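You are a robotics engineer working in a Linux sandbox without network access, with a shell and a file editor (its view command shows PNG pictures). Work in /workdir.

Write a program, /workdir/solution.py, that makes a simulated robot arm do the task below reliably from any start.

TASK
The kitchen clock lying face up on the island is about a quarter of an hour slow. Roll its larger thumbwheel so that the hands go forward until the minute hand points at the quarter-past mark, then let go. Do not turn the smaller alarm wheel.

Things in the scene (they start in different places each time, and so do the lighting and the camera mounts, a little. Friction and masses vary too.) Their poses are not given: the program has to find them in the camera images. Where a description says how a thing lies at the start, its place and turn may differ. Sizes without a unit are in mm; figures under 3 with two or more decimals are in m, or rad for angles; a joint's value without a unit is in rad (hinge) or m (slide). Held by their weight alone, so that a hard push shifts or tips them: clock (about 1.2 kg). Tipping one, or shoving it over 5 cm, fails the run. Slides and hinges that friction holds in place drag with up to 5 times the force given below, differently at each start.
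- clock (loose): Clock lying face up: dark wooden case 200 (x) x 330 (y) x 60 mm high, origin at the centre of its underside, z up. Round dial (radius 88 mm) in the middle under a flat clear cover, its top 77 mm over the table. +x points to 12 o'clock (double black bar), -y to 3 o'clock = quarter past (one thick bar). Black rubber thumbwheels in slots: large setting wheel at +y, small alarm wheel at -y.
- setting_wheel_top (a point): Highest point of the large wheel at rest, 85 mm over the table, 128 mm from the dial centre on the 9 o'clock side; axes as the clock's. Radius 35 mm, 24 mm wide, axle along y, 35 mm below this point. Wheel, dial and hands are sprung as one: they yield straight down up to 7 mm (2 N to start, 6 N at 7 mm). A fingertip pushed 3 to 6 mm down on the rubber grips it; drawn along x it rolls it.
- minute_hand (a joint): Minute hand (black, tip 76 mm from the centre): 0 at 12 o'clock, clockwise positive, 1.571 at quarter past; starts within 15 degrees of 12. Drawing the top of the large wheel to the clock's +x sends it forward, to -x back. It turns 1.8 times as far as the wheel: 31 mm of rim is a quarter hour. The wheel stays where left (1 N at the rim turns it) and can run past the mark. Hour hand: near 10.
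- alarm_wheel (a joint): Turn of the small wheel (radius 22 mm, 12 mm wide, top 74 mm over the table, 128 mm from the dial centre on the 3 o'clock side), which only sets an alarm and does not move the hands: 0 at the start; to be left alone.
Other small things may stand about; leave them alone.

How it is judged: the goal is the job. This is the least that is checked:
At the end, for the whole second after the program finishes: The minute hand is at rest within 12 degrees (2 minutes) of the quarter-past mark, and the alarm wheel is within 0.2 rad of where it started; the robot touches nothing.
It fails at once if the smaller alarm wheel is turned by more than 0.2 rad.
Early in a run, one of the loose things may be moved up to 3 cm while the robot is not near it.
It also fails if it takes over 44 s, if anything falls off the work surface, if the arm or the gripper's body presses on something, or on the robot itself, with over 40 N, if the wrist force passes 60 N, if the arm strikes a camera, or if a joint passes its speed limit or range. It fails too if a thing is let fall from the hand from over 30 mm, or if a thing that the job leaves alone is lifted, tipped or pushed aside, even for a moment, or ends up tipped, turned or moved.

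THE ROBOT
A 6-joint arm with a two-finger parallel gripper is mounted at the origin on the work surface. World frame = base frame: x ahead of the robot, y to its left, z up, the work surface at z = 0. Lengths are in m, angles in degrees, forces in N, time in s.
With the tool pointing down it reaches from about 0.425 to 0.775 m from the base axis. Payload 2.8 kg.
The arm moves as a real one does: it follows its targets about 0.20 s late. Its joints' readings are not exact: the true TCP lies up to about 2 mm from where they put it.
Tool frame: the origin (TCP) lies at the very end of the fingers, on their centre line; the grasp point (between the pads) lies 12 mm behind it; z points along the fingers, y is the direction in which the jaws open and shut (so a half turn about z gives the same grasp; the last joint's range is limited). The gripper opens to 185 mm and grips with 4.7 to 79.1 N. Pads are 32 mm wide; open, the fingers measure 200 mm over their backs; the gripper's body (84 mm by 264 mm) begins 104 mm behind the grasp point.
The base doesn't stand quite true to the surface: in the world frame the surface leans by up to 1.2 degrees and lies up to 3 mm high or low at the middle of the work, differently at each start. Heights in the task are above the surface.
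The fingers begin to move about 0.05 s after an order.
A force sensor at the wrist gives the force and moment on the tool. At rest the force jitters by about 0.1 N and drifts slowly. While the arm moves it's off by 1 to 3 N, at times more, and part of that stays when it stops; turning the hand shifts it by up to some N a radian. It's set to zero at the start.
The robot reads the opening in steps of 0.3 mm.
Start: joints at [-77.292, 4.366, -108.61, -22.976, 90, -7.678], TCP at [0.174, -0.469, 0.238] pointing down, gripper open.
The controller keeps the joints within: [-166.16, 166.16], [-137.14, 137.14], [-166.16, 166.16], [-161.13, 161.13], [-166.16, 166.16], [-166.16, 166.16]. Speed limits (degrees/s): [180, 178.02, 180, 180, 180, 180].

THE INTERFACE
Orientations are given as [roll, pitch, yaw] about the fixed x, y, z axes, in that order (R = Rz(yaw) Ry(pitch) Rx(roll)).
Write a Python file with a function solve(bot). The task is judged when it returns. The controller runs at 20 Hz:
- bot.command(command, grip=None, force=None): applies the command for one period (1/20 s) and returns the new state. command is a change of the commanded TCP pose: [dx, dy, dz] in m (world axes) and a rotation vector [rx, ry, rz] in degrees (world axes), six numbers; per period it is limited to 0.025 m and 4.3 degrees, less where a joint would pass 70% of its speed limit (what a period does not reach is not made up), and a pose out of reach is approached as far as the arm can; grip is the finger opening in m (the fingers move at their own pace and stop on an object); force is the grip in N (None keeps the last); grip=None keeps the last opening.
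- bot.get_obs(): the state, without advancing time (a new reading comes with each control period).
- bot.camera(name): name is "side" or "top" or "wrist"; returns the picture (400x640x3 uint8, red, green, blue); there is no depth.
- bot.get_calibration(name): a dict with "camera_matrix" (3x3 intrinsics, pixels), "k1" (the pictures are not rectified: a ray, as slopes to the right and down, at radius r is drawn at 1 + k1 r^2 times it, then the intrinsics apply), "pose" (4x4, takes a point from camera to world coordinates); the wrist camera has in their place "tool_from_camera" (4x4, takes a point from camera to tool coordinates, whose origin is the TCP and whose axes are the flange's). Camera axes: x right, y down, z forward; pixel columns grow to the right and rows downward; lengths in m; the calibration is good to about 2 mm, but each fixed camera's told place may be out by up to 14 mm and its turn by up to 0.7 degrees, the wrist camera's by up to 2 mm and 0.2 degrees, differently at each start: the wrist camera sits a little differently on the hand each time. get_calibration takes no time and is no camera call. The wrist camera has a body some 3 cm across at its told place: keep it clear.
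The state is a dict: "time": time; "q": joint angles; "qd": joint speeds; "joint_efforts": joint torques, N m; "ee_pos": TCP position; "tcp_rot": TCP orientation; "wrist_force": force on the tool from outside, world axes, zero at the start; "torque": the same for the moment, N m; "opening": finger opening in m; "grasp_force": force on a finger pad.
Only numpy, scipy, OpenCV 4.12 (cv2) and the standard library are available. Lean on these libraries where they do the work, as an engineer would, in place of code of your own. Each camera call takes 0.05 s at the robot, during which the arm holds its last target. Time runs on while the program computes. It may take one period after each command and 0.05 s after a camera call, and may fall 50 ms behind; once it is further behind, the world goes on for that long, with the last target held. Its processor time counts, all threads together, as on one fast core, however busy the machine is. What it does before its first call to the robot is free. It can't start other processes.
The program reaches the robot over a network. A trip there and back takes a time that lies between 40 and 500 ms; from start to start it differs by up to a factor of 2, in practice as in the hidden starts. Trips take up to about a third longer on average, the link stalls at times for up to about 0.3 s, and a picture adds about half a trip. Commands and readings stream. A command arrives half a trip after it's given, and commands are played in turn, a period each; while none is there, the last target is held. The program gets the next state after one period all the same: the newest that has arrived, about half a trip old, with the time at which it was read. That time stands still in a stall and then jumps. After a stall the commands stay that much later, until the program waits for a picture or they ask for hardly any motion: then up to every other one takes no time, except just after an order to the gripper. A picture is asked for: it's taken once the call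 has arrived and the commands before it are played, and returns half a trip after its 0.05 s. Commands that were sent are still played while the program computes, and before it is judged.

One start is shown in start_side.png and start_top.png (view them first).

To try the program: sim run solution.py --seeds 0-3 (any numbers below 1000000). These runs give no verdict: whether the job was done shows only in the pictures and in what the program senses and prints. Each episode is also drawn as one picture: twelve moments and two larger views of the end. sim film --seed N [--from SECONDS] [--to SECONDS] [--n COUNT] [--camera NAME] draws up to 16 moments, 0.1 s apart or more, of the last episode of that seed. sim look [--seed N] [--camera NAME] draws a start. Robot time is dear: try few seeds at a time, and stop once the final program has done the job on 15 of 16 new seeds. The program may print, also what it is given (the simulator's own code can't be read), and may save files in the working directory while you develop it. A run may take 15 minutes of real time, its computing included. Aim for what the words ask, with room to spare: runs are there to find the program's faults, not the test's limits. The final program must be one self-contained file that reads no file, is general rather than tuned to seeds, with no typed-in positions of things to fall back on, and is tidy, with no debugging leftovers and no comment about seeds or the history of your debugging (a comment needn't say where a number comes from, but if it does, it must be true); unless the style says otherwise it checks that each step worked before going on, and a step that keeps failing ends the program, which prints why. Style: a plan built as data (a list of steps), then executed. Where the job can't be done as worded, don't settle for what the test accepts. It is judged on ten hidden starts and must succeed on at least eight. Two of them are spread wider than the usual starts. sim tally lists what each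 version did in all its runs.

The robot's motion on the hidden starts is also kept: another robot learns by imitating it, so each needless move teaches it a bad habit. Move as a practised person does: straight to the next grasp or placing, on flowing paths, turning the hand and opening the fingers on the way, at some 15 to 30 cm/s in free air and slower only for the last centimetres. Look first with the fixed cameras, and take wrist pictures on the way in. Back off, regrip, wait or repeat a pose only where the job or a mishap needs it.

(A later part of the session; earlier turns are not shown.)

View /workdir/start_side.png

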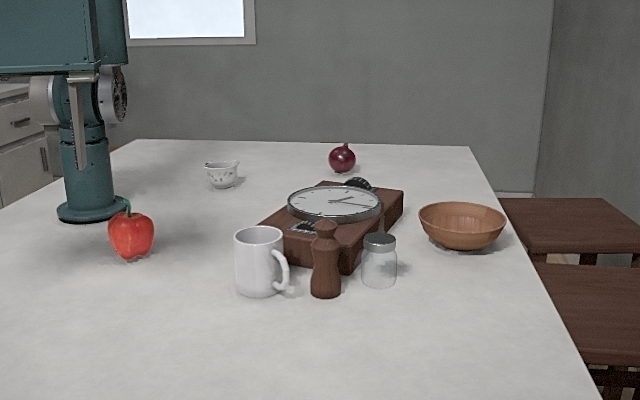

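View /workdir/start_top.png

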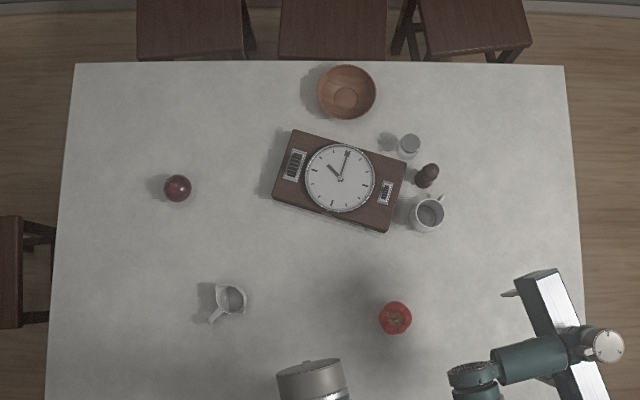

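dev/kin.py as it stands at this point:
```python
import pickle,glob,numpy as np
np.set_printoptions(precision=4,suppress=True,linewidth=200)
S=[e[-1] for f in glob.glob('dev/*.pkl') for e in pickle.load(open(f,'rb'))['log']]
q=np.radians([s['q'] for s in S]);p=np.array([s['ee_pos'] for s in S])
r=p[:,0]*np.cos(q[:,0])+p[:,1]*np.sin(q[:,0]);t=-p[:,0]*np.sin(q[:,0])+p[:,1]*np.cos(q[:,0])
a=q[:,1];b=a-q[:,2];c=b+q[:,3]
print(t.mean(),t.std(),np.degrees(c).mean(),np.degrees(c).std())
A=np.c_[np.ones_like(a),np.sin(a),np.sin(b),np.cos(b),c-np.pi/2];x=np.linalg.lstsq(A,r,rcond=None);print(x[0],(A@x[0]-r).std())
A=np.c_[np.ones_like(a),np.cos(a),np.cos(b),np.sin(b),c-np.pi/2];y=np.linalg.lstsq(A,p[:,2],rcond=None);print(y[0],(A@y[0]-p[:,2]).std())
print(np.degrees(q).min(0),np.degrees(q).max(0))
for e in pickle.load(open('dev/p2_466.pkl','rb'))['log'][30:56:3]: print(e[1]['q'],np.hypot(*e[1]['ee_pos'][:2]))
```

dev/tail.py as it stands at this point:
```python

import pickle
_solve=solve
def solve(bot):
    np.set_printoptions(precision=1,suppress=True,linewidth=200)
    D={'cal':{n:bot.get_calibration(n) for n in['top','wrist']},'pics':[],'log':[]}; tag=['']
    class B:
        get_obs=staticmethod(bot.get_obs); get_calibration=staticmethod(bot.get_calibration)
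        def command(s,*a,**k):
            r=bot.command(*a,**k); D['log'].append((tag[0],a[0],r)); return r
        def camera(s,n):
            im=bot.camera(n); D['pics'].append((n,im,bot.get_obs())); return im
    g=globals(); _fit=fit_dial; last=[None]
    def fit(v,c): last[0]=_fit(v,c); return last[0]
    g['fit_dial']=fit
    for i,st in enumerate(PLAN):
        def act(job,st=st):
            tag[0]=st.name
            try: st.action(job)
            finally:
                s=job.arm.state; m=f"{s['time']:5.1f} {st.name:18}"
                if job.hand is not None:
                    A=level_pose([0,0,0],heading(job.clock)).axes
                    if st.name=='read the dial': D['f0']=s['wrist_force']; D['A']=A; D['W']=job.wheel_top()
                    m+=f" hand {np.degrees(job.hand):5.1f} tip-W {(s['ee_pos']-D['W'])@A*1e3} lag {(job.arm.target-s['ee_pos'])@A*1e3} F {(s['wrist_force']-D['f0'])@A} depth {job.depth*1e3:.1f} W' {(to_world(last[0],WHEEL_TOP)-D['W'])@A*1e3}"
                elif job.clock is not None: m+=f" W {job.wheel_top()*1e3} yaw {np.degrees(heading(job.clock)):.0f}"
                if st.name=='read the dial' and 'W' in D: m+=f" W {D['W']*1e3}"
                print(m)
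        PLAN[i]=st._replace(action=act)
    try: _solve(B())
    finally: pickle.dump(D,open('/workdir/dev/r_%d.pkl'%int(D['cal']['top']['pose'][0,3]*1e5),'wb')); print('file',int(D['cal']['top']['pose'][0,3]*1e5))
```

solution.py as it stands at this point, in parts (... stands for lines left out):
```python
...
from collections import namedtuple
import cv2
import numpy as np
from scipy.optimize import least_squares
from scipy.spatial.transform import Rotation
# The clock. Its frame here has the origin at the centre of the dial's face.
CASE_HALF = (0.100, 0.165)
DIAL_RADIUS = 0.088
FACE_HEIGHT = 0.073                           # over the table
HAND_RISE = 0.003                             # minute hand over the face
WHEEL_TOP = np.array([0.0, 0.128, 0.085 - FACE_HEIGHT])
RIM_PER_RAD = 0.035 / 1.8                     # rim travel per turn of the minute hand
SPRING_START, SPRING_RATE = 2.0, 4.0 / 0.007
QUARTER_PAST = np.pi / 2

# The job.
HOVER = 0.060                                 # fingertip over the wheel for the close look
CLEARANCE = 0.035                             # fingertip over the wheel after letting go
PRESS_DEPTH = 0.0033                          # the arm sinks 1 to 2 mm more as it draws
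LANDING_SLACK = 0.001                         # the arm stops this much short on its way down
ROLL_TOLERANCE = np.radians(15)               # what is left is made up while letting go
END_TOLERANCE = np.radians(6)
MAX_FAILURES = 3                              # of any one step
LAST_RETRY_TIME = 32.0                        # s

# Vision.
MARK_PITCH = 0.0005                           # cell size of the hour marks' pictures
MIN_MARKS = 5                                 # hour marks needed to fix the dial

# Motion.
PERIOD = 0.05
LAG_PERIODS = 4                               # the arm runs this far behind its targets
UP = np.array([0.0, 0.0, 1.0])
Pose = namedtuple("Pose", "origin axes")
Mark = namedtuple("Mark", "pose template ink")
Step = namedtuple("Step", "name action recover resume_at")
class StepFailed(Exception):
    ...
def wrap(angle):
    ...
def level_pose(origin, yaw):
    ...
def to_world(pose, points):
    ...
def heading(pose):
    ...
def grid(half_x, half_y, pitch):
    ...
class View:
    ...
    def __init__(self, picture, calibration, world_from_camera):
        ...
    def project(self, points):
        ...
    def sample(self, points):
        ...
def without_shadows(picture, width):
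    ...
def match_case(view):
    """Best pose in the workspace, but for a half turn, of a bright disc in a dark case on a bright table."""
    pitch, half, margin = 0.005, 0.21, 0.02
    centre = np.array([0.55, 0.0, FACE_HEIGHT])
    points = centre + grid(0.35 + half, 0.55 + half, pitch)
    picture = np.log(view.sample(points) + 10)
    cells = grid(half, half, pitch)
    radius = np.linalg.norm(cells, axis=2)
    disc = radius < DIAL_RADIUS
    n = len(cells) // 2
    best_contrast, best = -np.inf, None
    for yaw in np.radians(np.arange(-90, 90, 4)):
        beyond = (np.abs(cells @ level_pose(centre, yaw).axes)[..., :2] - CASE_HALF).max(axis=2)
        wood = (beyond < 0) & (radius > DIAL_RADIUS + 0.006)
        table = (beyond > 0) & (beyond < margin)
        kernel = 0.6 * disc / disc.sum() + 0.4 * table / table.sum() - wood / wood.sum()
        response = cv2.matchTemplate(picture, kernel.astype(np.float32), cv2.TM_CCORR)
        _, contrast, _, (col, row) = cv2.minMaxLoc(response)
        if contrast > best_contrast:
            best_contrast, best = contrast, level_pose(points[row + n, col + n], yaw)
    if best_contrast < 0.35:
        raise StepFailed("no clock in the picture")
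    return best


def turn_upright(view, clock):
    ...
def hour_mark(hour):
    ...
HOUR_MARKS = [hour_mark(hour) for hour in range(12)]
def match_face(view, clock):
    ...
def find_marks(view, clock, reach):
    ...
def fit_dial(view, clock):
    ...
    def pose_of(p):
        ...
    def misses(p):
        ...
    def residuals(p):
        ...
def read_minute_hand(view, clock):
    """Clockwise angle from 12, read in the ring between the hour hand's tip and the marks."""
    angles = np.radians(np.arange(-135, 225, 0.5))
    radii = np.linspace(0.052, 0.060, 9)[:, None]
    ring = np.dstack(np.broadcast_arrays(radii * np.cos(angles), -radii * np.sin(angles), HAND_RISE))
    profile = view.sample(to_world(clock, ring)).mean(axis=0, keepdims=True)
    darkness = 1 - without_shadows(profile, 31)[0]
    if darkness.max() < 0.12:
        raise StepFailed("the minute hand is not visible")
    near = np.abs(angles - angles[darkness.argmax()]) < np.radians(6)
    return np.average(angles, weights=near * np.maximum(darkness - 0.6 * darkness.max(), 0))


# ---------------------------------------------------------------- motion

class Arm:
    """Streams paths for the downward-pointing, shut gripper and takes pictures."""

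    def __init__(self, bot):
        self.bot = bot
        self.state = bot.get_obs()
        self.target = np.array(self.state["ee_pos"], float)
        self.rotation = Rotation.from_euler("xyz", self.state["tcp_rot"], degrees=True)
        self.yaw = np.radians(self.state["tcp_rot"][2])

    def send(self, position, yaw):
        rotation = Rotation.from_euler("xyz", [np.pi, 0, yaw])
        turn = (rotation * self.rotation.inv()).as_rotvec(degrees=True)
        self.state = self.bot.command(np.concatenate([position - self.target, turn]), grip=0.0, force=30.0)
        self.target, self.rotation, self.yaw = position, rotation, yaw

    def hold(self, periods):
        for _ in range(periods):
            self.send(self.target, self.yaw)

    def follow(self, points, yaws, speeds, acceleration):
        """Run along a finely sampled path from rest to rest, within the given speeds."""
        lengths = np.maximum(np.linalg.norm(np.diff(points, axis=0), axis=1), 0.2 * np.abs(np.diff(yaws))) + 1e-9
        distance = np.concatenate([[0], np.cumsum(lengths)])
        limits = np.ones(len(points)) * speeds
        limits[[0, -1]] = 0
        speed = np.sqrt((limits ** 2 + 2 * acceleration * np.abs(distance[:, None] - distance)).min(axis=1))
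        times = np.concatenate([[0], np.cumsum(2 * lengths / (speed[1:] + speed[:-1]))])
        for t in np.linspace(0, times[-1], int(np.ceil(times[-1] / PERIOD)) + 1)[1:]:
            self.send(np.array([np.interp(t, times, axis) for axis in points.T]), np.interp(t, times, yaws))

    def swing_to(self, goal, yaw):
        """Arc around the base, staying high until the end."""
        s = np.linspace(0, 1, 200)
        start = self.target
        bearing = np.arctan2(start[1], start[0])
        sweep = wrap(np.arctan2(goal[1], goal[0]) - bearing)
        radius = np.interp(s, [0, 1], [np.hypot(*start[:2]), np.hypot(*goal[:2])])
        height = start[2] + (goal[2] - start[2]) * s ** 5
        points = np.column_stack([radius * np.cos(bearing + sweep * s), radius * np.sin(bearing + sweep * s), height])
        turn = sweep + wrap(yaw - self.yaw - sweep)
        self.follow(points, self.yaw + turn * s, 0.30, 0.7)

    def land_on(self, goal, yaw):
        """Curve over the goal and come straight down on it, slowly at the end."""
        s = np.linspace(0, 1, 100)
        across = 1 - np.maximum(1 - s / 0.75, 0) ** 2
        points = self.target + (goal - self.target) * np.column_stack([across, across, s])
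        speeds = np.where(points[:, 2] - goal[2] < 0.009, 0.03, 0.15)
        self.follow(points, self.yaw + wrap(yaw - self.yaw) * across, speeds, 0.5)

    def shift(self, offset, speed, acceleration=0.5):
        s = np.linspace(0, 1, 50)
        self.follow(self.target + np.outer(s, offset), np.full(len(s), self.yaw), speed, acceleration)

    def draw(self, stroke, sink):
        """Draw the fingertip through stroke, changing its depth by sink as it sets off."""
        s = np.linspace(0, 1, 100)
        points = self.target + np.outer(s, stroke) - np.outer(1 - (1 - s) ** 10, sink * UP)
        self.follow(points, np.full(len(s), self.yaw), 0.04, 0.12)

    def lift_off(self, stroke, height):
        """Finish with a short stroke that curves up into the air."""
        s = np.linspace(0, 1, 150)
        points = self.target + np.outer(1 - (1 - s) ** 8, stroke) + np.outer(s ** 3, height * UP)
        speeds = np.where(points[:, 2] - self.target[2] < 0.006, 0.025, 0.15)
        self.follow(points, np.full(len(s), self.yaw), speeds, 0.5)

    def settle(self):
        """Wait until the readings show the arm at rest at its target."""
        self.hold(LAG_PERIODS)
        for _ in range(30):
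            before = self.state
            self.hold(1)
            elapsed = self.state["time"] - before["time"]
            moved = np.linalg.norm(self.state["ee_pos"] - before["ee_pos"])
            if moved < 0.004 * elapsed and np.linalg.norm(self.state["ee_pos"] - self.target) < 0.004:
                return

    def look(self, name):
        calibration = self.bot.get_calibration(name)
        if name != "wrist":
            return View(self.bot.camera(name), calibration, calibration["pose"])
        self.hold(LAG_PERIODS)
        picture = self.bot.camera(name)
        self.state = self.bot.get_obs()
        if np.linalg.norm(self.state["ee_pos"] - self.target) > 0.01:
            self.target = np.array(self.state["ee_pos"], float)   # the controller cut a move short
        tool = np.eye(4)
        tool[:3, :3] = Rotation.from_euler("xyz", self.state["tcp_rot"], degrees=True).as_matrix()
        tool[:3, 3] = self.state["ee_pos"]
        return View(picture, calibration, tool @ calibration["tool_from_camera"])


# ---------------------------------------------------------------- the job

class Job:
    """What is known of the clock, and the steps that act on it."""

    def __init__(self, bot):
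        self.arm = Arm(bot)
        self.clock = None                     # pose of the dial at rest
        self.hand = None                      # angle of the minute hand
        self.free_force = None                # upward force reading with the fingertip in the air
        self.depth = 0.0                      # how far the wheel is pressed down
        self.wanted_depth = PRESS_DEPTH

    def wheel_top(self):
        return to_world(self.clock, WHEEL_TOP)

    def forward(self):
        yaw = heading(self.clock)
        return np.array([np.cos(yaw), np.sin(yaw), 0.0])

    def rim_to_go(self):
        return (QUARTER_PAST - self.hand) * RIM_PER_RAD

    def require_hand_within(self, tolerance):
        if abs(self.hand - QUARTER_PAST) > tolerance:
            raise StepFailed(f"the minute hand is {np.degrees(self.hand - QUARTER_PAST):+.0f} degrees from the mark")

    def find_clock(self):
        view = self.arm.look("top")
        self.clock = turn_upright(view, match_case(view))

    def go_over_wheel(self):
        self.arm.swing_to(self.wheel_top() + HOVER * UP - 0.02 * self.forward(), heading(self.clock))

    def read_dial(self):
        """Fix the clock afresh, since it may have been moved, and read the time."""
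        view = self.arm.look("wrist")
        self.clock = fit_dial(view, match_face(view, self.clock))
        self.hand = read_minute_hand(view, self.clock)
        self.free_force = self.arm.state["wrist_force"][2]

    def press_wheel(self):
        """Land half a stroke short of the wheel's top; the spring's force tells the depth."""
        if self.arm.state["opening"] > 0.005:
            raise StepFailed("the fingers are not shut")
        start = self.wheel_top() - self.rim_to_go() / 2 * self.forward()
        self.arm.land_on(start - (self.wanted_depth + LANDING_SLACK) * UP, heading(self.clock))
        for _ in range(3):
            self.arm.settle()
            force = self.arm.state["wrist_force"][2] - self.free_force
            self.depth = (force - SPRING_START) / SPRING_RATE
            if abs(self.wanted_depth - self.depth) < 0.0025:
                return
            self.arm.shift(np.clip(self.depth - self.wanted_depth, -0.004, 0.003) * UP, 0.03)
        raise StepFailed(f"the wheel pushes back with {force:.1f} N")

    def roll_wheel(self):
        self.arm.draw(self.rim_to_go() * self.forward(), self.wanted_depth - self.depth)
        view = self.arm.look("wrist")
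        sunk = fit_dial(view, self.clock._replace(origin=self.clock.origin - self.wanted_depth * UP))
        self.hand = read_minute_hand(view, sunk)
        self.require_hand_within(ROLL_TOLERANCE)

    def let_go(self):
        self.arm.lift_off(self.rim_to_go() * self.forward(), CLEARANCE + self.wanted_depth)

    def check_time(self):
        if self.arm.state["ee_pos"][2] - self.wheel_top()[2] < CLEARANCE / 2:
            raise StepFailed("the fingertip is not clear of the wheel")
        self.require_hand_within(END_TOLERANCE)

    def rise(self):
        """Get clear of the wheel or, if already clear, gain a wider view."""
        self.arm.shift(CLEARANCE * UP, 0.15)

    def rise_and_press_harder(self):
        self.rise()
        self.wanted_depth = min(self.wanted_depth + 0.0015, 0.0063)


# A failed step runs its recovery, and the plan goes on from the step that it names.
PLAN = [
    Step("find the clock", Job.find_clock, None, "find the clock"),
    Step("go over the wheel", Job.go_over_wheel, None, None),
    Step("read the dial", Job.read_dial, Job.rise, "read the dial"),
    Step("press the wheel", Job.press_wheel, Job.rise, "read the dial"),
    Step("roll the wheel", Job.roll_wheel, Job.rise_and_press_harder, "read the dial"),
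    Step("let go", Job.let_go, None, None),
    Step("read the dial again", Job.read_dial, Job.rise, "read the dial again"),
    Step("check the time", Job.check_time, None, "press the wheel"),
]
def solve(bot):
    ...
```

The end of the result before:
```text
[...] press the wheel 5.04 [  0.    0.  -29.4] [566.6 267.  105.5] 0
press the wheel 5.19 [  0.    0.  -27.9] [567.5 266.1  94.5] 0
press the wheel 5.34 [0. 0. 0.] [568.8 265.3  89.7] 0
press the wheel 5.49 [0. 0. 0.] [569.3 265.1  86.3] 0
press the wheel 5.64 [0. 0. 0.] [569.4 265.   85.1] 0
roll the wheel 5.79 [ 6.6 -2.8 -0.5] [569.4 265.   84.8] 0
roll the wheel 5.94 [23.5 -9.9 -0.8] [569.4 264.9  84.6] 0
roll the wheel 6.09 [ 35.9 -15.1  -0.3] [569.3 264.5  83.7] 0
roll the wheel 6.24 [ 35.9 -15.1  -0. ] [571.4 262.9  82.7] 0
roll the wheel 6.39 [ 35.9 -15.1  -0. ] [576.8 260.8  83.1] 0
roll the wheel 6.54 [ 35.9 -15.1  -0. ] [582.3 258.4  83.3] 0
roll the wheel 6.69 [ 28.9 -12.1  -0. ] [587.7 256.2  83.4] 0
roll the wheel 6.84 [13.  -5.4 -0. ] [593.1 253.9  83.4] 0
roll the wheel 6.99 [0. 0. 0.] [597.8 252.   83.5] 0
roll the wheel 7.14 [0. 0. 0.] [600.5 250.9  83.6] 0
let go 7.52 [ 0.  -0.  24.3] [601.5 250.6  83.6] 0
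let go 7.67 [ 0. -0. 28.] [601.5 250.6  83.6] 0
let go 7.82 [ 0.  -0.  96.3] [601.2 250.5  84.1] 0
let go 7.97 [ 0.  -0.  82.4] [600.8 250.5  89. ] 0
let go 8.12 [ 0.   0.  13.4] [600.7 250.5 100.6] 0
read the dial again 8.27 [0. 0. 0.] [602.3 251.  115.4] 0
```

```bash
cd /workdir; sed -i 's/LAST_RETRY_TIME = 32.0/LAST_RETRY_TIME = 30.0/' solution.py
for s in $(seq 12 41); do p=$(sim look --seed $s --camera top | cut -d' ' -f2); mv $p dev/top_$s.png; done
python3 - <<'E'
import pickle,glob,cv2,numpy as np
src=open('solution.py').read().replace("    if best_contrast < 0.35:","    C.append(best_contrast)\n    if best_contrast < 0.35:");C=[];exec(src)
cal=pickle.load(open('dev/p2_466.pkl','rb'))['cal']['top'];T=[]
for i in range(42):
    im=cv2.imread(f'dev/top_{i}.png');v=View(im[...,::-1].copy(),cal,cal['pose']);c=turn_upright(v,match_case(v))
    w=v.project(to_world(c,WHEEL_TOP));o=v.project(c.origin).astype(int);cv2.circle(im,tuple(w.astype(int).tolist()),4,(0,255,0),-1)
    T.append(cv2.getRectSubPix(im,(200,200),tuple(map(float,o))))
print(np.round(C,2))
cv2.imwrite('dev/m.png',np.vstack([np.hstack(T[i:i+7]) for i in range(0,42,7)]))
for f in glob.glob('dev/r_*.pkl'):
    D=pickle.load(open(f,'rb'));L=[s for t,c,s in D['log'] if t=='roll the wheel'][12:20];print(f,(np.mean([s['wrist_force']-D['f0'] for s in L],0)@D['A']).round(1))
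E
(cat solution.py; echo "PRESS_DEPTH=-0.0005; LANDING_SLACK=0.003"; cat dev/tail.py) > dev/f1.py; sim run dev/f1.py --seeds 9
(cat solution.py; echo "WHEEL_TOP=WHEEL_TOP+[0,0,0.006]"; cat dev/tail.py) > dev/f2.py; sim run dev/f2.py --seeds 10
(cat solution.py; echo "WHEEL_TOP=WHEEL_TOP-[0,0,0.005];RIM_PER_RAD*=.75"; cat dev/tail.py) > dev/f3.py; sim run dev/f3.py --seeds 11
```

View /workdir/dev/m.png

```text
[0.69 0.65 0.68 0.6  0.55 0.76 0.47 0.65 0.64 0.65 0.54 0.63 0.61 0.49
 0.63 0.57 0.69 0.47 0.68 0.49 0.63 0.53 0.58 0.54 0.6  0.56 0.6  0.58
 0.55 0.66 0.52 0.64 0.55 0.58 0.5  0.55 0.55 0.69 0.49 0.61 0.57 0.49]
dev/r_26312.pkl [-1.3 -0.   4.7]
dev/r_27638.pkl [-1.1 -0.   4.9]
dev/r_26205.pkl [-1.2 -3.3  5.5]
dev/r_25147.pkl [-1.  -1.   4.3]
dev/r_23050.pkl [-1.2 -1.4  4.4]
dev/r_29407.pkl [-1.1 -1.8  4.2]
dev/r_26745.pkl [-1.   3.6  4.6]
dev/r_30592.pkl [-0.9 -2.1  4.2]
dev/r_27140.pkl [-1.3  3.8  5.4]
seed 9: ran (9.33 s, 0.16 s of it while the program computed)
  peaks (forces smoothed over 0.04 s; joint_speed as a share of its limit): {'wrist_N': 4.0, 'joint_speed': 0.18}
  printed:
      0.0 find the clock     W [601.6 182.3  85. ] yaw 6
      3.5 go over the wheel  W [601.6 182.3  85. ] yaw 6
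      3.9 read the dial      hand   5.6 tip-W [-14.6   0.1  64.3] lag [-0.6  1.6 -1.9] F [0. 0. 0.] depth 0.0 W' [0. 0. 0.] W [597.  179.7  82.6]
      5.3 press the wheel    hand   5.6 tip-W [-14.1   0.6  -0.9] lag [-0.2 -0.6 -1.6] F [-0.8  2.   2.3] depth 0.6 W' [0. 0. 0.]
      6.8 roll the wheel     hand  87.0 tip-W [14.1 -0.6 -0.7] lag [ 0.2  0.6 -0.7] F [-0.8  0.7  1. ] depth 0.6 W' [ 0.1 -1.4 -0.4]
      7.5 let go             hand  87.0 tip-W [15.1 -0.7 16.3] lag [ 0.3  0.7 16.8] F [-0.2 -0.2 -0.4] depth 0.6 W' [ 0.1 -1.4 -0.4]
      7.9 read the dial again hand  89.6 tip-W [15.4 -0.7 33.2] lag [-0.   0.7 -0.1] F [ 0.   0.  -0.1] depth 0.6 W' [-0.5 -1.3  0.7]
      7.9 check the time     hand  89.6 tip-W [15.4 -0.7 33.2] lag [-0.   0.7 -0.1] F [ 0.   0.  -0.1] depth 0.6 W' [-0.5 -1.3  0.7]
    Done: the minute hand is at 89.6 degrees (quarter past is 90).
    file 28678
seed 9 drawn, picture: /workdir/pics/film_14_9.png
1 run
seed 10: ran (9.43 s, 0.17 s of it while the program computed)
  peaks (forces smoothed over 0.04 s; joint_speed as a share of its limit): {'wrist_N': 5.07, 'joint_speed': 0.18}
  printed:
      0.0 find the clock     W [664.   10.9  91. ] yaw -30
      3.1 go over the wheel  W [664.   10.9  91. ] yaw -30
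      3.5 read the dial      hand  10.5 tip-W [-32.1  -3.2  63.9] lag [-1.2  1.3 -2. ] F [0. 0. 0.] depth 0.0 W' [0. 0. 0.] W [676.1   5.2  89.1]
      5.5 press the wheel    hand  10.5 tip-W [-12.9  -0.3  -6.9] lag [-0.6  0.3 -1.4] F [-0.6  0.2  3.3] depth 2.2 W' [0. 0. 0.]
      6.9 roll the wheel     hand  89.8 tip-W [13.7 -0.6 -8.6] lag [-0.2  0.6 -0.8] F [-0.9 -0.4  4.1] depth 2.2 W' [ 0.2 -1.4 -3.9]
      7.7 let go             hand  89.8 tip-W [13.3 -0.7 12.6] lag [ 0.2  0.7 16.3] F [0.7 0.  0.2] depth 2.2 W' [ 0.2 -1.4 -3.9]
      8.0 read the dial again hand  89.0 tip-W [13.8 -0.5 28.9] lag [-0.3  0.5  0. ] F [-0.  -0.1  0.1] depth 2.2 W' [-0.1 -1.5  0.5]
      8.0 check the time     hand  89.0 tip-W [13.8 -0.5 28.9] lag [-0.3  0.5  0. ] F [-0.  -0.1  0.1] depth 2.2 W' [-0.1 -1.5  0.5]
    Done: the minute hand is at 89.0 degrees (quarter past is 90).
    file 30903
seed 10 drawn, picture: /workdir/pics/film_15_10.png
1 run
seed 11: ran (27.88 s, 0.26 s of it while the program computed)
  peaks (forces smoothed over 0.04 s; joint_speed as a share of its limit): {'wrist_N': 23.92, 'joint_speed': 0.19}
  printed:
      0.0 find the clock     W [541.6 116.1  80. ] yaw -34
      3.2 go over the wheel  W [541.6 116.1  80. ] yaw -34
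      3.6 read the dial      hand   0.0 tip-W [-32.4 -11.5  67.2] lag [-1.7  0.6 -2.3] F [0. 0. 0.] depth 0.0 W' [0. 0. 0.] W [559.2 116.9  75.1]
      7.4 press the wheel    hand   0.0 tip-W [-11.   -0.3   0.3] lag [-0.5  0.3  1.4] F [1.  4.  5.3] depth 5.8 W' [0. 0. 0.]
      8.8 roll the wheel     hand  72.2 tip-W [11.7 -0.7  4.9] lag [-0.2  0.7 -0.7] F [-1. -2.  3.] depth 5.8 W' [ 0.7 -2.6 -1.1]
    roll the wheel: the minute hand is -18 degrees from the mark
      9.7 read the dial      hand  71.9 tip-W [11.8  2.5 38.3] lag [-0.3  0.6  0. ] F [0. 0. 0.] depth 5.8 W' [0. 0. 0.] W [557.4 114.3  75.9]
     13.3 press the wheel    hand  71.9 tip-W [-2.1  0.4 -0.9] lag [-0.2 -0.4  1.1] F [1.  2.6 5.4] depth 5.9 W' [0. 0. 0.]
     14.2 roll the wheel     hand  65.9 tip-W [-1.5  0.8  0.1] lag [ 3.8 -0.8  1.2] F [-0.7 -4.3  5. ] depth 5.9 W' [ 1.   1.9 -5.8]
    roll the wheel: the minute hand is -24 degrees from the mark
     15.1 read the dial      hand  73.9 tip-W [ 2.3 -1.9 36.1] lag [-0.3  0.5 -0. ] F [0. 0. 0.] depth 5.9 W' [0. 0. 0.] W [558.5 115.3  76.2]
     20.3 press the wheel    hand  73.9 tip-W [-0.9  0.2 -1.5] lag [-1.1 -0.2  3.2] F [1.  3.7 7.9] depth 10.9 W' [0. 0. 0.]
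    press the wheel: the wheel pushes back with 8.3 N
     21.3 read the dial      hand  65.5 tip-W [-1.6 -0.8 35.9] lag [0.  0.4 0.2] F [0. 0. 0.] depth 10.9 W' [0. 0. 0.] W [558.4 115.9  76.8]
     25.0 press the wheel    hand  65.5 tip-W [-2.4  0.6 -2. ] lag [-0.7 -0.6  0.7] F [0.8 4.1 5.3] depth 5.8 W' [0. 0. 0.]
     25.9 roll the wheel     hand  69.6 tip-W [ 0.2  0.9 -1.6] lag [ 2.9 -0.9 -0.2] F [-1.  -3.8  5.5] depth 5.8 W' [ 1.   1.7 -7.4]
    roll the wheel: the minute hand is -20 degrees from the mark
    Giving up: could not roll the wheel.
    file 24445
seed 11 drawn, picture: /workdir/pics/film_16_11.png
1 run
```

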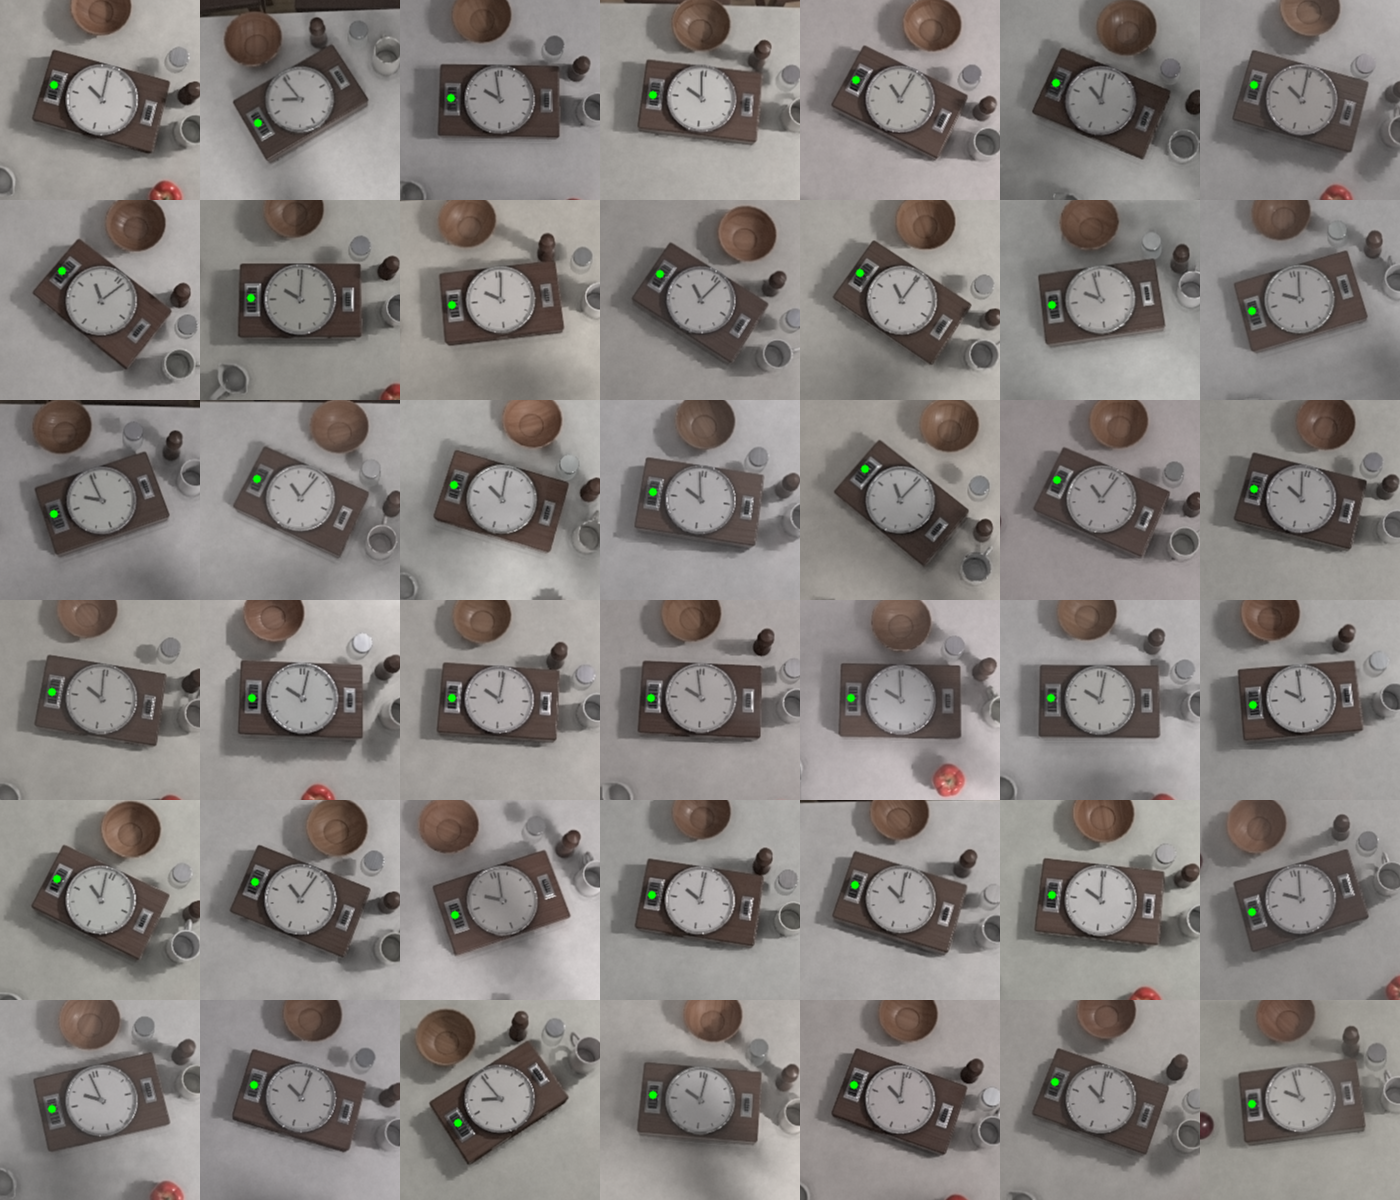

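```bash
cd /workdir; python3 - <<'E'
s=open('solution.py').read()
def rep(a,b):
    global s
    assert a in s,a
    s=s.replace(a,b)
rep("best_contrast < 0.35","best_contrast < 0.3")
rep('''PRESS_DEPTH = 0.0033                          # the arm sinks 1 to 2 mm more as it draws
LANDING_SLACK = 0.001                         # the arm stops this much short on its way down
''','''PRESS_DEPTH, MAX_PRESS_DEPTH = 0.004, 0.006
LANDING_SLACK = 0.001                         # the arm stops this much short on its way down
MAX_SLIP = 0.003                              # fingertip travel that the rim may fail to follow
''')
rep("SPRING_START, SPRING_RATE = 2.0, 4.0 / 0.007","SPRING_START, SPRING_RATE, SPRING_TRAVEL = 2.0, 4.0 / 0.007, 0.007")
rep('''        self.depth = 0.0                      # how far the wheel is pressed down
        self.wanted_depth = PRESS_DEPTH
''','''        self.felt_height = 0.0                # the wheel's top as felt, over its top as seen
        self.depth = PRESS_DEPTH              # how far to press the wheel down
''')
rep('''    def require_hand_within''','''    def pressing_height(self):
        return self.wheel_top()[2] + self.felt_height - self.depth - LANDING_SLACK

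    def require_hand_within''')
a=s.index("        self.arm.land_on(start");b=s.index("    def let_go")
s=s[:a]+'''        self.arm.land_on(np.append(start[:2], self.pressing_height()), heading(self.clock))
        for _ in range(3):
            self.arm.settle()
            force = self.arm.state["wrist_force"][2] - self.free_force
            depth = np.clip((force - SPRING_START) / SPRING_RATE, 0, SPRING_TRAVEL)
            self.felt_height = self.arm.state["ee_pos"][2] + depth - self.wheel_top()[2]
            if 0.001 < depth < SPRING_TRAVEL:
                return
            self.arm.shift((self.pressing_height() - self.arm.target[2]) * UP, 0.03)
        self.felt_height = 0.0
        raise StepFailed(f"the wheel pushes back with {force:.1f} N")

    def roll_wheel(self):
        """One stroke to the mark; if the fingertip slips, any further one presses deeper."""
        start, start_hand = self.arm.state["ee_pos"], self.hand
        self.arm.draw(self.rim_to_go() * self.forward(), self.arm.target[2] - self.pressing_height())
        view = self.arm.look("wrist")
        sunk = fit_dial(view, self.clock._replace(origin=self.clock.origin - self.depth * UP))
        self.hand = read_minute_hand(view, sunk)
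        travel = (self.arm.state["ee_pos"] - start) @ self.forward()
        if abs(travel) - abs(self.hand - start_hand) * RIM_PER_RAD > MAX_SLIP:
            self.depth = min(self.depth + 0.001, MAX_PRESS_DEPTH)
        self.require_hand_within(ROLL_TOLERANCE)

'''+s[b:]
rep("CLEARANCE + self.wanted_depth","CLEARANCE + self.depth")
rep('''
    def rise_and_press_harder(self):
        self.rise()
        self.wanted_depth = min(self.wanted_depth + 0.0015, 0.0063)
''','')
rep("Job.rise_and_press_harder","Job.rise")
open('solution.py','w').write(s)
E
sed -i 's/job.depth\*1e3/job.felt_height*1e3/; s/ depth {/ felt {/' dev/tail.py
(cat solution.py; echo "WHEEL_TOP=WHEEL_TOP-[0,0,0.005];RIM_PER_RAD*=.75"; cat dev/tail.py) > dev/f3.py; sim run dev/f3.py --seeds 11
(cat solution.py; echo "WHEEL_TOP=WHEEL_TOP+[0,0,0.006];PRESS_DEPTH=.006"; cat dev/tail.py) > dev/f2.py; sim run dev/f2.py --seeds 10
```

```text
seed 11: ran (14.21 s, 0.23 s of it while the program computed)
  peaks (forces smoothed over 0.04 s; joint_speed as a share of its limit): {'wrist_N': 15.81, 'joint_speed': 0.19}
  printed:
      0.0 find the clock     W [541.6 116.1  80. ] yaw -34
      3.2 go over the wheel  W [541.6 116.1  80. ] yaw -34
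      3.6 read the dial      hand   0.0 tip-W [-32.4 -11.5  67.2] lag [-1.7  0.6 -2.3] F [0. 0. 0.] felt 0.0 W' [0. 0. 0.] W [559.2 116.9  75.1]
      7.1 press the wheel    hand   0.0 tip-W [-10.6  -0.3   0. ] lag [-0.8  0.3  1.3] F [0.8 3.9 5.5] felt 6.2 W' [0. 0. 0.]
      8.4 roll the wheel     hand  72.4 tip-W [11.7 -0.6  1.9] lag [-0.2  0.6 -0.7] F [-0.7  0.6  4.5] felt 6.2 W' [ 0.7 -2.5 -3.9]
    roll the wheel: the minute hand is -18 degrees from the mark
      9.4 read the dial      hand  70.6 tip-W [11.4  2.4 34.7] lag [-0.1  0.4  0.1] F [0. 0. 0.] felt 6.2 W' [0. 0. 0.] W [557.7 114.5  76.5]
     10.7 press the wheel    hand  70.6 tip-W [-1.6 -0.2  1.8] lag [-0.9  0.2 -1.6] F [-0.1 -1.2  4. ] felt 5.4 W' [0. 0. 0.]
     11.5 roll the wheel     hand  75.8 tip-W [ 0.4 -0.1 -1. ] lag [2.1 0.1 0.4] F [-0.8 -4.6  5.3] felt 5.4 W' [ 0.8  0.4 -6.7]
     12.4 let go             hand  75.8 tip-W [ 5.7 -0.8 21. ] lag [ 0.4  0.8 18.4] F [ 0.3 -0.1  0.2] felt 5.4 W' [ 0.8  0.4 -6.7]
     12.8 read the dial again hand  88.4 tip-W [ 6.4 -0.5 39.4] lag [-0.3  0.5  0. ] F [ 0.2 -0.   0. ] felt 5.4 W' [-0.1 -0.1 -0.3]
     12.8 check the time     hand  88.4 tip-W [ 6.4 -0.5 39.4] lag [-0.3  0.5  0. ] F [ 0.2 -0.   0. ] felt 5.4 W' [-0.1 -0.1 -0.3]
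    Done: the minute hand is at 88.4 degrees (quarter past is 90).
    file 24445
seed 11 drawn, picture: /workdir/pics/film_17_11.png
1 run
seed 10: ran (9.49 s, 0.17 s of it while the program computed)
  peaks (forces smoothed over 0.04 s; joint_speed as a share of its limit): {'wrist_N': 10.28, 'joint_speed': 0.18}
  printed:
      0.0 find the clock     W [664.   10.9  91. ] yaw -30
      3.1 go over the wheel  W [664.   10.9  91. ] yaw -30
      3.5 read the dial      hand  10.5 tip-W [-32.1  -3.2  63.9] lag [-1.2  1.3 -2. ] F [0. 0. 0.] felt 0.0 W' [0. 0. 0.] W [676.1   5.2  89.1]
      5.5 press the wheel    hand  10.5 tip-W [-12.8  -0.2  -9.8] lag [-0.7  0.2 -1.4] F [-0.   0.8  4.7] felt -5.2 W' [0. 0. 0.]
      6.9 roll the wheel     hand  88.3 tip-W [ 13.   -0.5 -11.9] lag [ 0.4  0.5 -0.2] F [-0.8  1.   9.2] felt -5.2 W' [ 0.3 -1.5 -7. ]
      7.7 let go             hand  88.3 tip-W [13.1 -1.4 10.8] lag [ 0.9  1.4 18.1] F [ 0.1 -0.3  0.9] felt -5.2 W' [ 0.3 -1.5 -7. ]
      8.1 read the dial again hand  86.1 tip-W [14.4 -0.9 28.5] lag [-0.3  0.8  0.3] F [-0.   0.1  0.1] felt -5.2 W' [-0.5 -2.2  0.4]
      8.1 check the time     hand  86.1 tip-W [14.4 -0.9 28.5] lag [-0.3  0.8  0.3] F [-0.   0.1  0.1] felt -5.2 W' [-0.5 -2.2  0.4]
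    Done: the minute hand is at 86.1 degrees (quarter past is 90).
    file 30903
seed 10 drawn, picture: /workdir/pics/film_18_10.png
1 run
```

```bash
cd /workdir; sed -i 's/^PRESS_DEPTH, MAX_PRESS_DEPTH = 0.004, 0.006/PRESS_DEPTH, MAX_PRESS_DEPTH = 0.0036, 0.006/' solution.py; python3 -m pyflakes solution.py 2>/dev/null; sim run solution.py --seeds 1000-1007 | grep -v printed:
```

```text
seed 1000: ran (9.32 s, 0.12 s of it while the program computed)
  peaks (forces smoothed over 0.04 s; joint_speed as a share of its limit): {'wrist_N': 6.19, 'joint_speed': 0.19}
    Done: the minute hand is at 90.1 degrees (quarter past is 90).
seed 1001: ran (8.57 s, 0.12 s of it while the program computed)
  peaks (forces smoothed over 0.04 s; joint_speed as a share of its limit): {'wrist_N': 5.65, 'joint_speed': 0.19}
    Done: the minute hand is at 89.1 degrees (quarter past is 90).
seed 1002: ran (9.29 s, 0.1 s of it while the program computed)
  peaks (forces smoothed over 0.04 s; joint_speed as a share of its limit): {'wrist_N': 5.45, 'joint_speed': 0.18}
    Done: the minute hand is at 89.7 degrees (quarter past is 90).
seed 1003: ran (8.88 s, 0.12 s of it while the program computed)
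  peaks (forces smoothed over 0.04 s; joint_speed as a share of its limit): {'wrist_N': 6.31, 'joint_speed': 0.19}
    Done: the minute hand is at 88.6 degrees (quarter past is 90).
seed 1004: ran (9.02 s, 0.11 s of it while the program computed)
  peaks (forces smoothed over 0.04 s; joint_speed as a share of its limit): {'wrist_N': 5.76, 'joint_speed': 0.18}
    Done: the minute hand is at 89.1 degrees (quarter past is 90).
seed 1005: ran (9.63 s, 0.1 s of it while the program computed)
  peaks (forces smoothed over 0.04 s; joint_speed as a share of its limit): {'wrist_N': 5.7, 'joint_speed': 0.19}
    Done: the minute hand is at 89.6 degrees (quarter past is 90).
seed 1006: ran (9.35 s, 0.1 s of it while the program computed)
  peaks (forces smoothed over 0.04 s; joint_speed as a share of its limit): {'wrist_N': 6.06, 'joint_speed': 0.2}
    Done: the minute hand is at 89.4 degrees (quarter past is 90).
seed 1007: ran (9.77 s, 0.1 s of it while the program computed)
  peaks (forces smoothed over 0.04 s; joint_speed as a share of its limit): {'wrist_N': 6.2, 'joint_speed': 0.19}
    Done: the minute hand is at 89.4 degrees (quarter past is 90).
seed 1000 drawn, picture: /workdir/pics/film_26_1000.png
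seed 1001 drawn, picture: /workdir/pics/film_26_1001.png
seed 1002 drawn, picture: /workdir/pics/film_26_1002.png
seed 1003 drawn, picture: /workdir/pics/film_26_1003.png
seed 1004 drawn, picture: /workdir/pics/film_26_1004.png
seed 1005 drawn, picture: /workdir/pics/film_26_1005.png
seed 1006 drawn, picture: /workdir/pics/film_26_1006.png
seed 1007 drawn, picture: /workdir/pics/film_26_1007.png
8 run
```

```bash
cd /workdir; sim run solution.py --seeds 1008-1015 | grep -v -e printed: -e drawn; python3 - <<'E'
import cv2,glob,numpy as np
T=[cv2.resize(cv2.imread(glob.glob(f'pics/film_*_{s}.png')[0])[675:],None,fx=.55,fy=.55,interpolation=cv2.INTER_AREA) for s in range(1000,1016)]
T+=[T[0]*0]*2
cv2.imwrite('dev/m.png',np.vstack([np.hstack(T[i:i+3]) for i in range(0,18,3)]))
E
sim tally
```

View /workdir/dev/m.png

```text
seed 1008: ran (9.07 s, 0.1 s of it while the program computed)
  peaks (forces smoothed over 0.04 s; joint_speed as a share of its limit): {'wrist_N': 4.58, 'joint_speed': 0.19}
    Done: the minute hand is at 90.6 degrees (quarter past is 90).
seed 1009: ran (8.76 s, 0.11 s of it while the program computed)
  peaks (forces smoothed over 0.04 s; joint_speed as a share of its limit): {'wrist_N': 5.12, 'joint_speed': 0.22}
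    Done: the minute hand is at 89.4 degrees (quarter past is 90).
seed 1010: ran (9.16 s, 0.1 s of it while the program computed)
  peaks (forces smoothed over 0.04 s; joint_speed as a share of its limit): {'wrist_N': 6.27, 'joint_speed': 0.18}
    Done: the minute hand is at 94.8 degrees (quarter past is 90).
seed 1011: ran (8.92 s, 0.12 s of it while the program computed)
  peaks (forces smoothed over 0.04 s; joint_speed as a share of its limit): {'wrist_N': 5.53, 'joint_speed': 0.18}
    Done: the minute hand is at 89.8 degrees (quarter past is 90).
seed 1012: ran (9.12 s, 0.1 s of it while the program computed)
  peaks (forces smoothed over 0.04 s; joint_speed as a share of its limit): {'wrist_N': 5.67, 'joint_speed': 0.18}
    Done: the minute hand is at 89.0 degrees (quarter past is 90).
seed 1013: ran (9.37 s, 0.11 s of it while the program computed)
  peaks (forces smoothed over 0.04 s; joint_speed as a share of its limit): {'wrist_N': 5.92, 'joint_speed': 0.18}
    Done: the minute hand is at 89.0 degrees (quarter past is 90).
seed 1014: ran (9.46 s, 0.1 s of it while the program computed)
  peaks (forces smoothed over 0.04 s; joint_speed as a share of its limit): {'wrist_N': 6.34, 'joint_speed': 0.2}
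    Done: the minute hand is at 87.2 degrees (quarter past is 90).
seed 1015: ran (8.92 s, 0.11 s of it while the program computed)
  peaks (forces smoothed over 0.04 s; joint_speed as a share of its limit): {'wrist_N': 5.95, 'joint_speed': 0.2}
    Done: the minute hand is at 89.3 degrees (quarter past is 90).
8 run
version 1, dev/probe.py: 1 runs, on seeds 0; peak wrist force 1 N, highest fall 0 mm, largest shift of a thing to be left alone 0 mm
version 2, dev/probe2.py: 2 runs, on seeds 0-1; peak wrist force 10 N, highest fall 0 mm, largest shift of a thing to be left alone 0 mm
version 3, dev/dbg.py: 4 runs, on seeds 0-3; peak wrist force 8 N, highest fall 0 mm, largest shift of a thing to be left alone 0 mm
version 4, dev/dbg.py: 6 runs, on seeds 3-8; peak wrist force 7 N, highest fall 0 mm, largest shift of a thing to be left alone 0 mm
version 5, dev/f1.py: 1 runs, on seeds 9; peak wrist force 4 N, highest fall 0 mm, largest shift of a thing to be left alone 0 mm
version 6, dev/f2.py: 1 runs, on seeds 10; peak wrist force 5 N, highest fall 0 mm, largest shift of a thing to be left alone 0 mm
version 7, dev/f3.py: 1 runs, on seeds 11; peak wrist force 24 N, highest fall 0 mm, largest shift of a thing to be left alone 0 mm
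version 8, dev/f3.py: 1 runs, on seeds 11; peak wrist force 16 N, highest fall 0 mm, largest shift of a thing to be left alone 0 mm
version 9, dev/f2.py: 1 runs, on seeds 10; peak wrist force 10 N, highest fall 0 mm, largest shift of a thing to be left alone 0 mm
version 10, solution.py as it stands: 16 runs, on seeds 1000-1015; peak wrist force 6 N, highest fall 0 mm, largest shift of a thing to be left alone 0 mm
```

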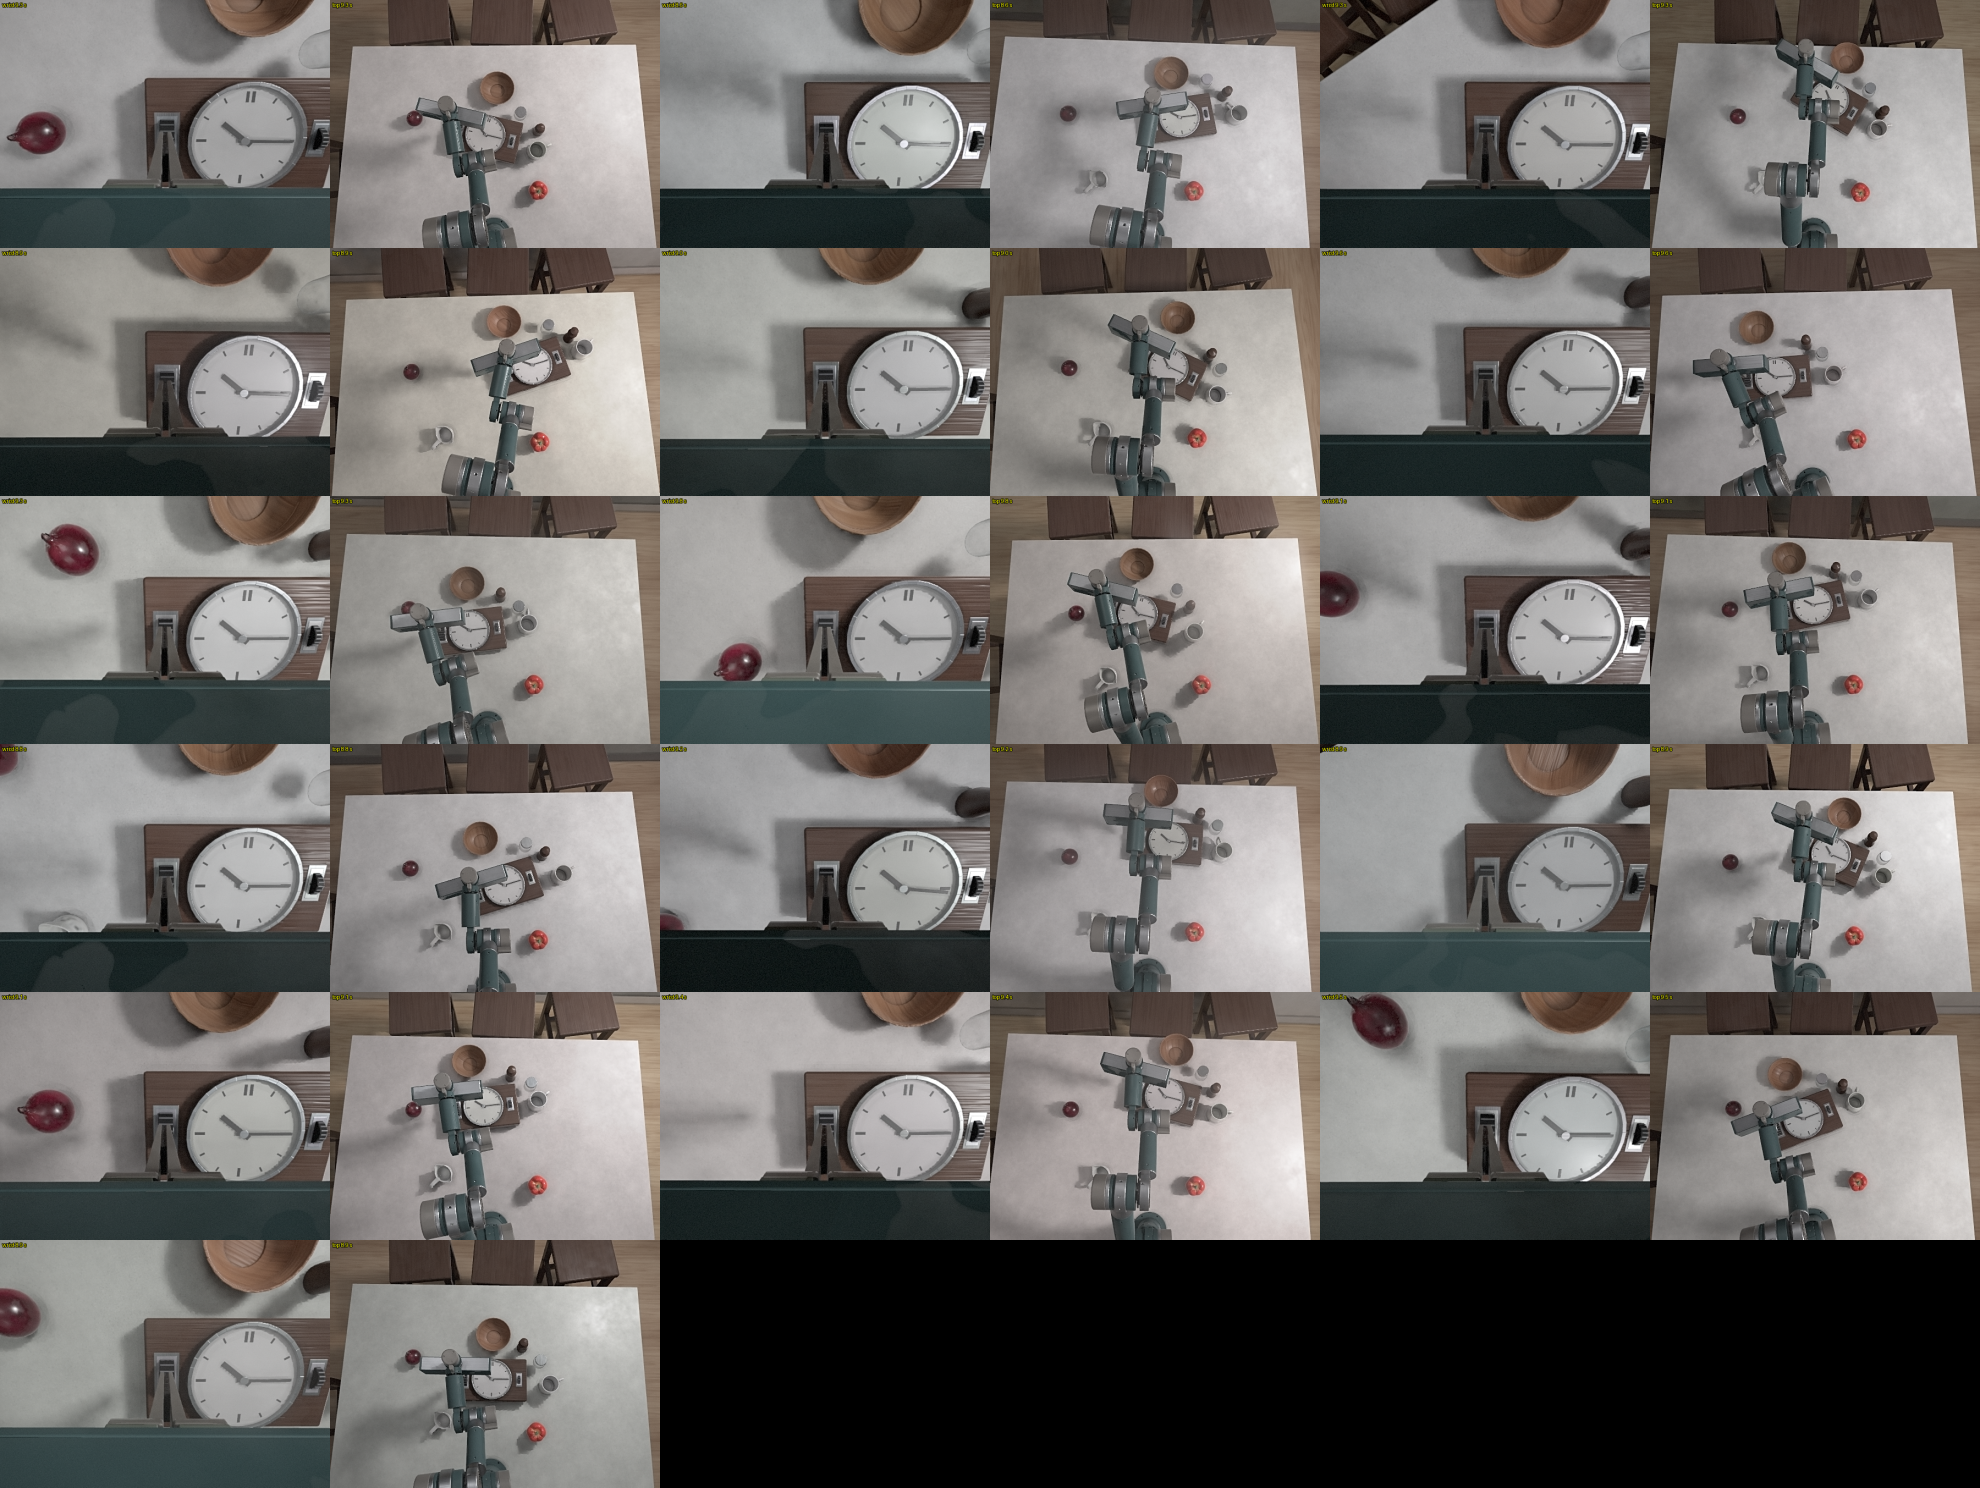

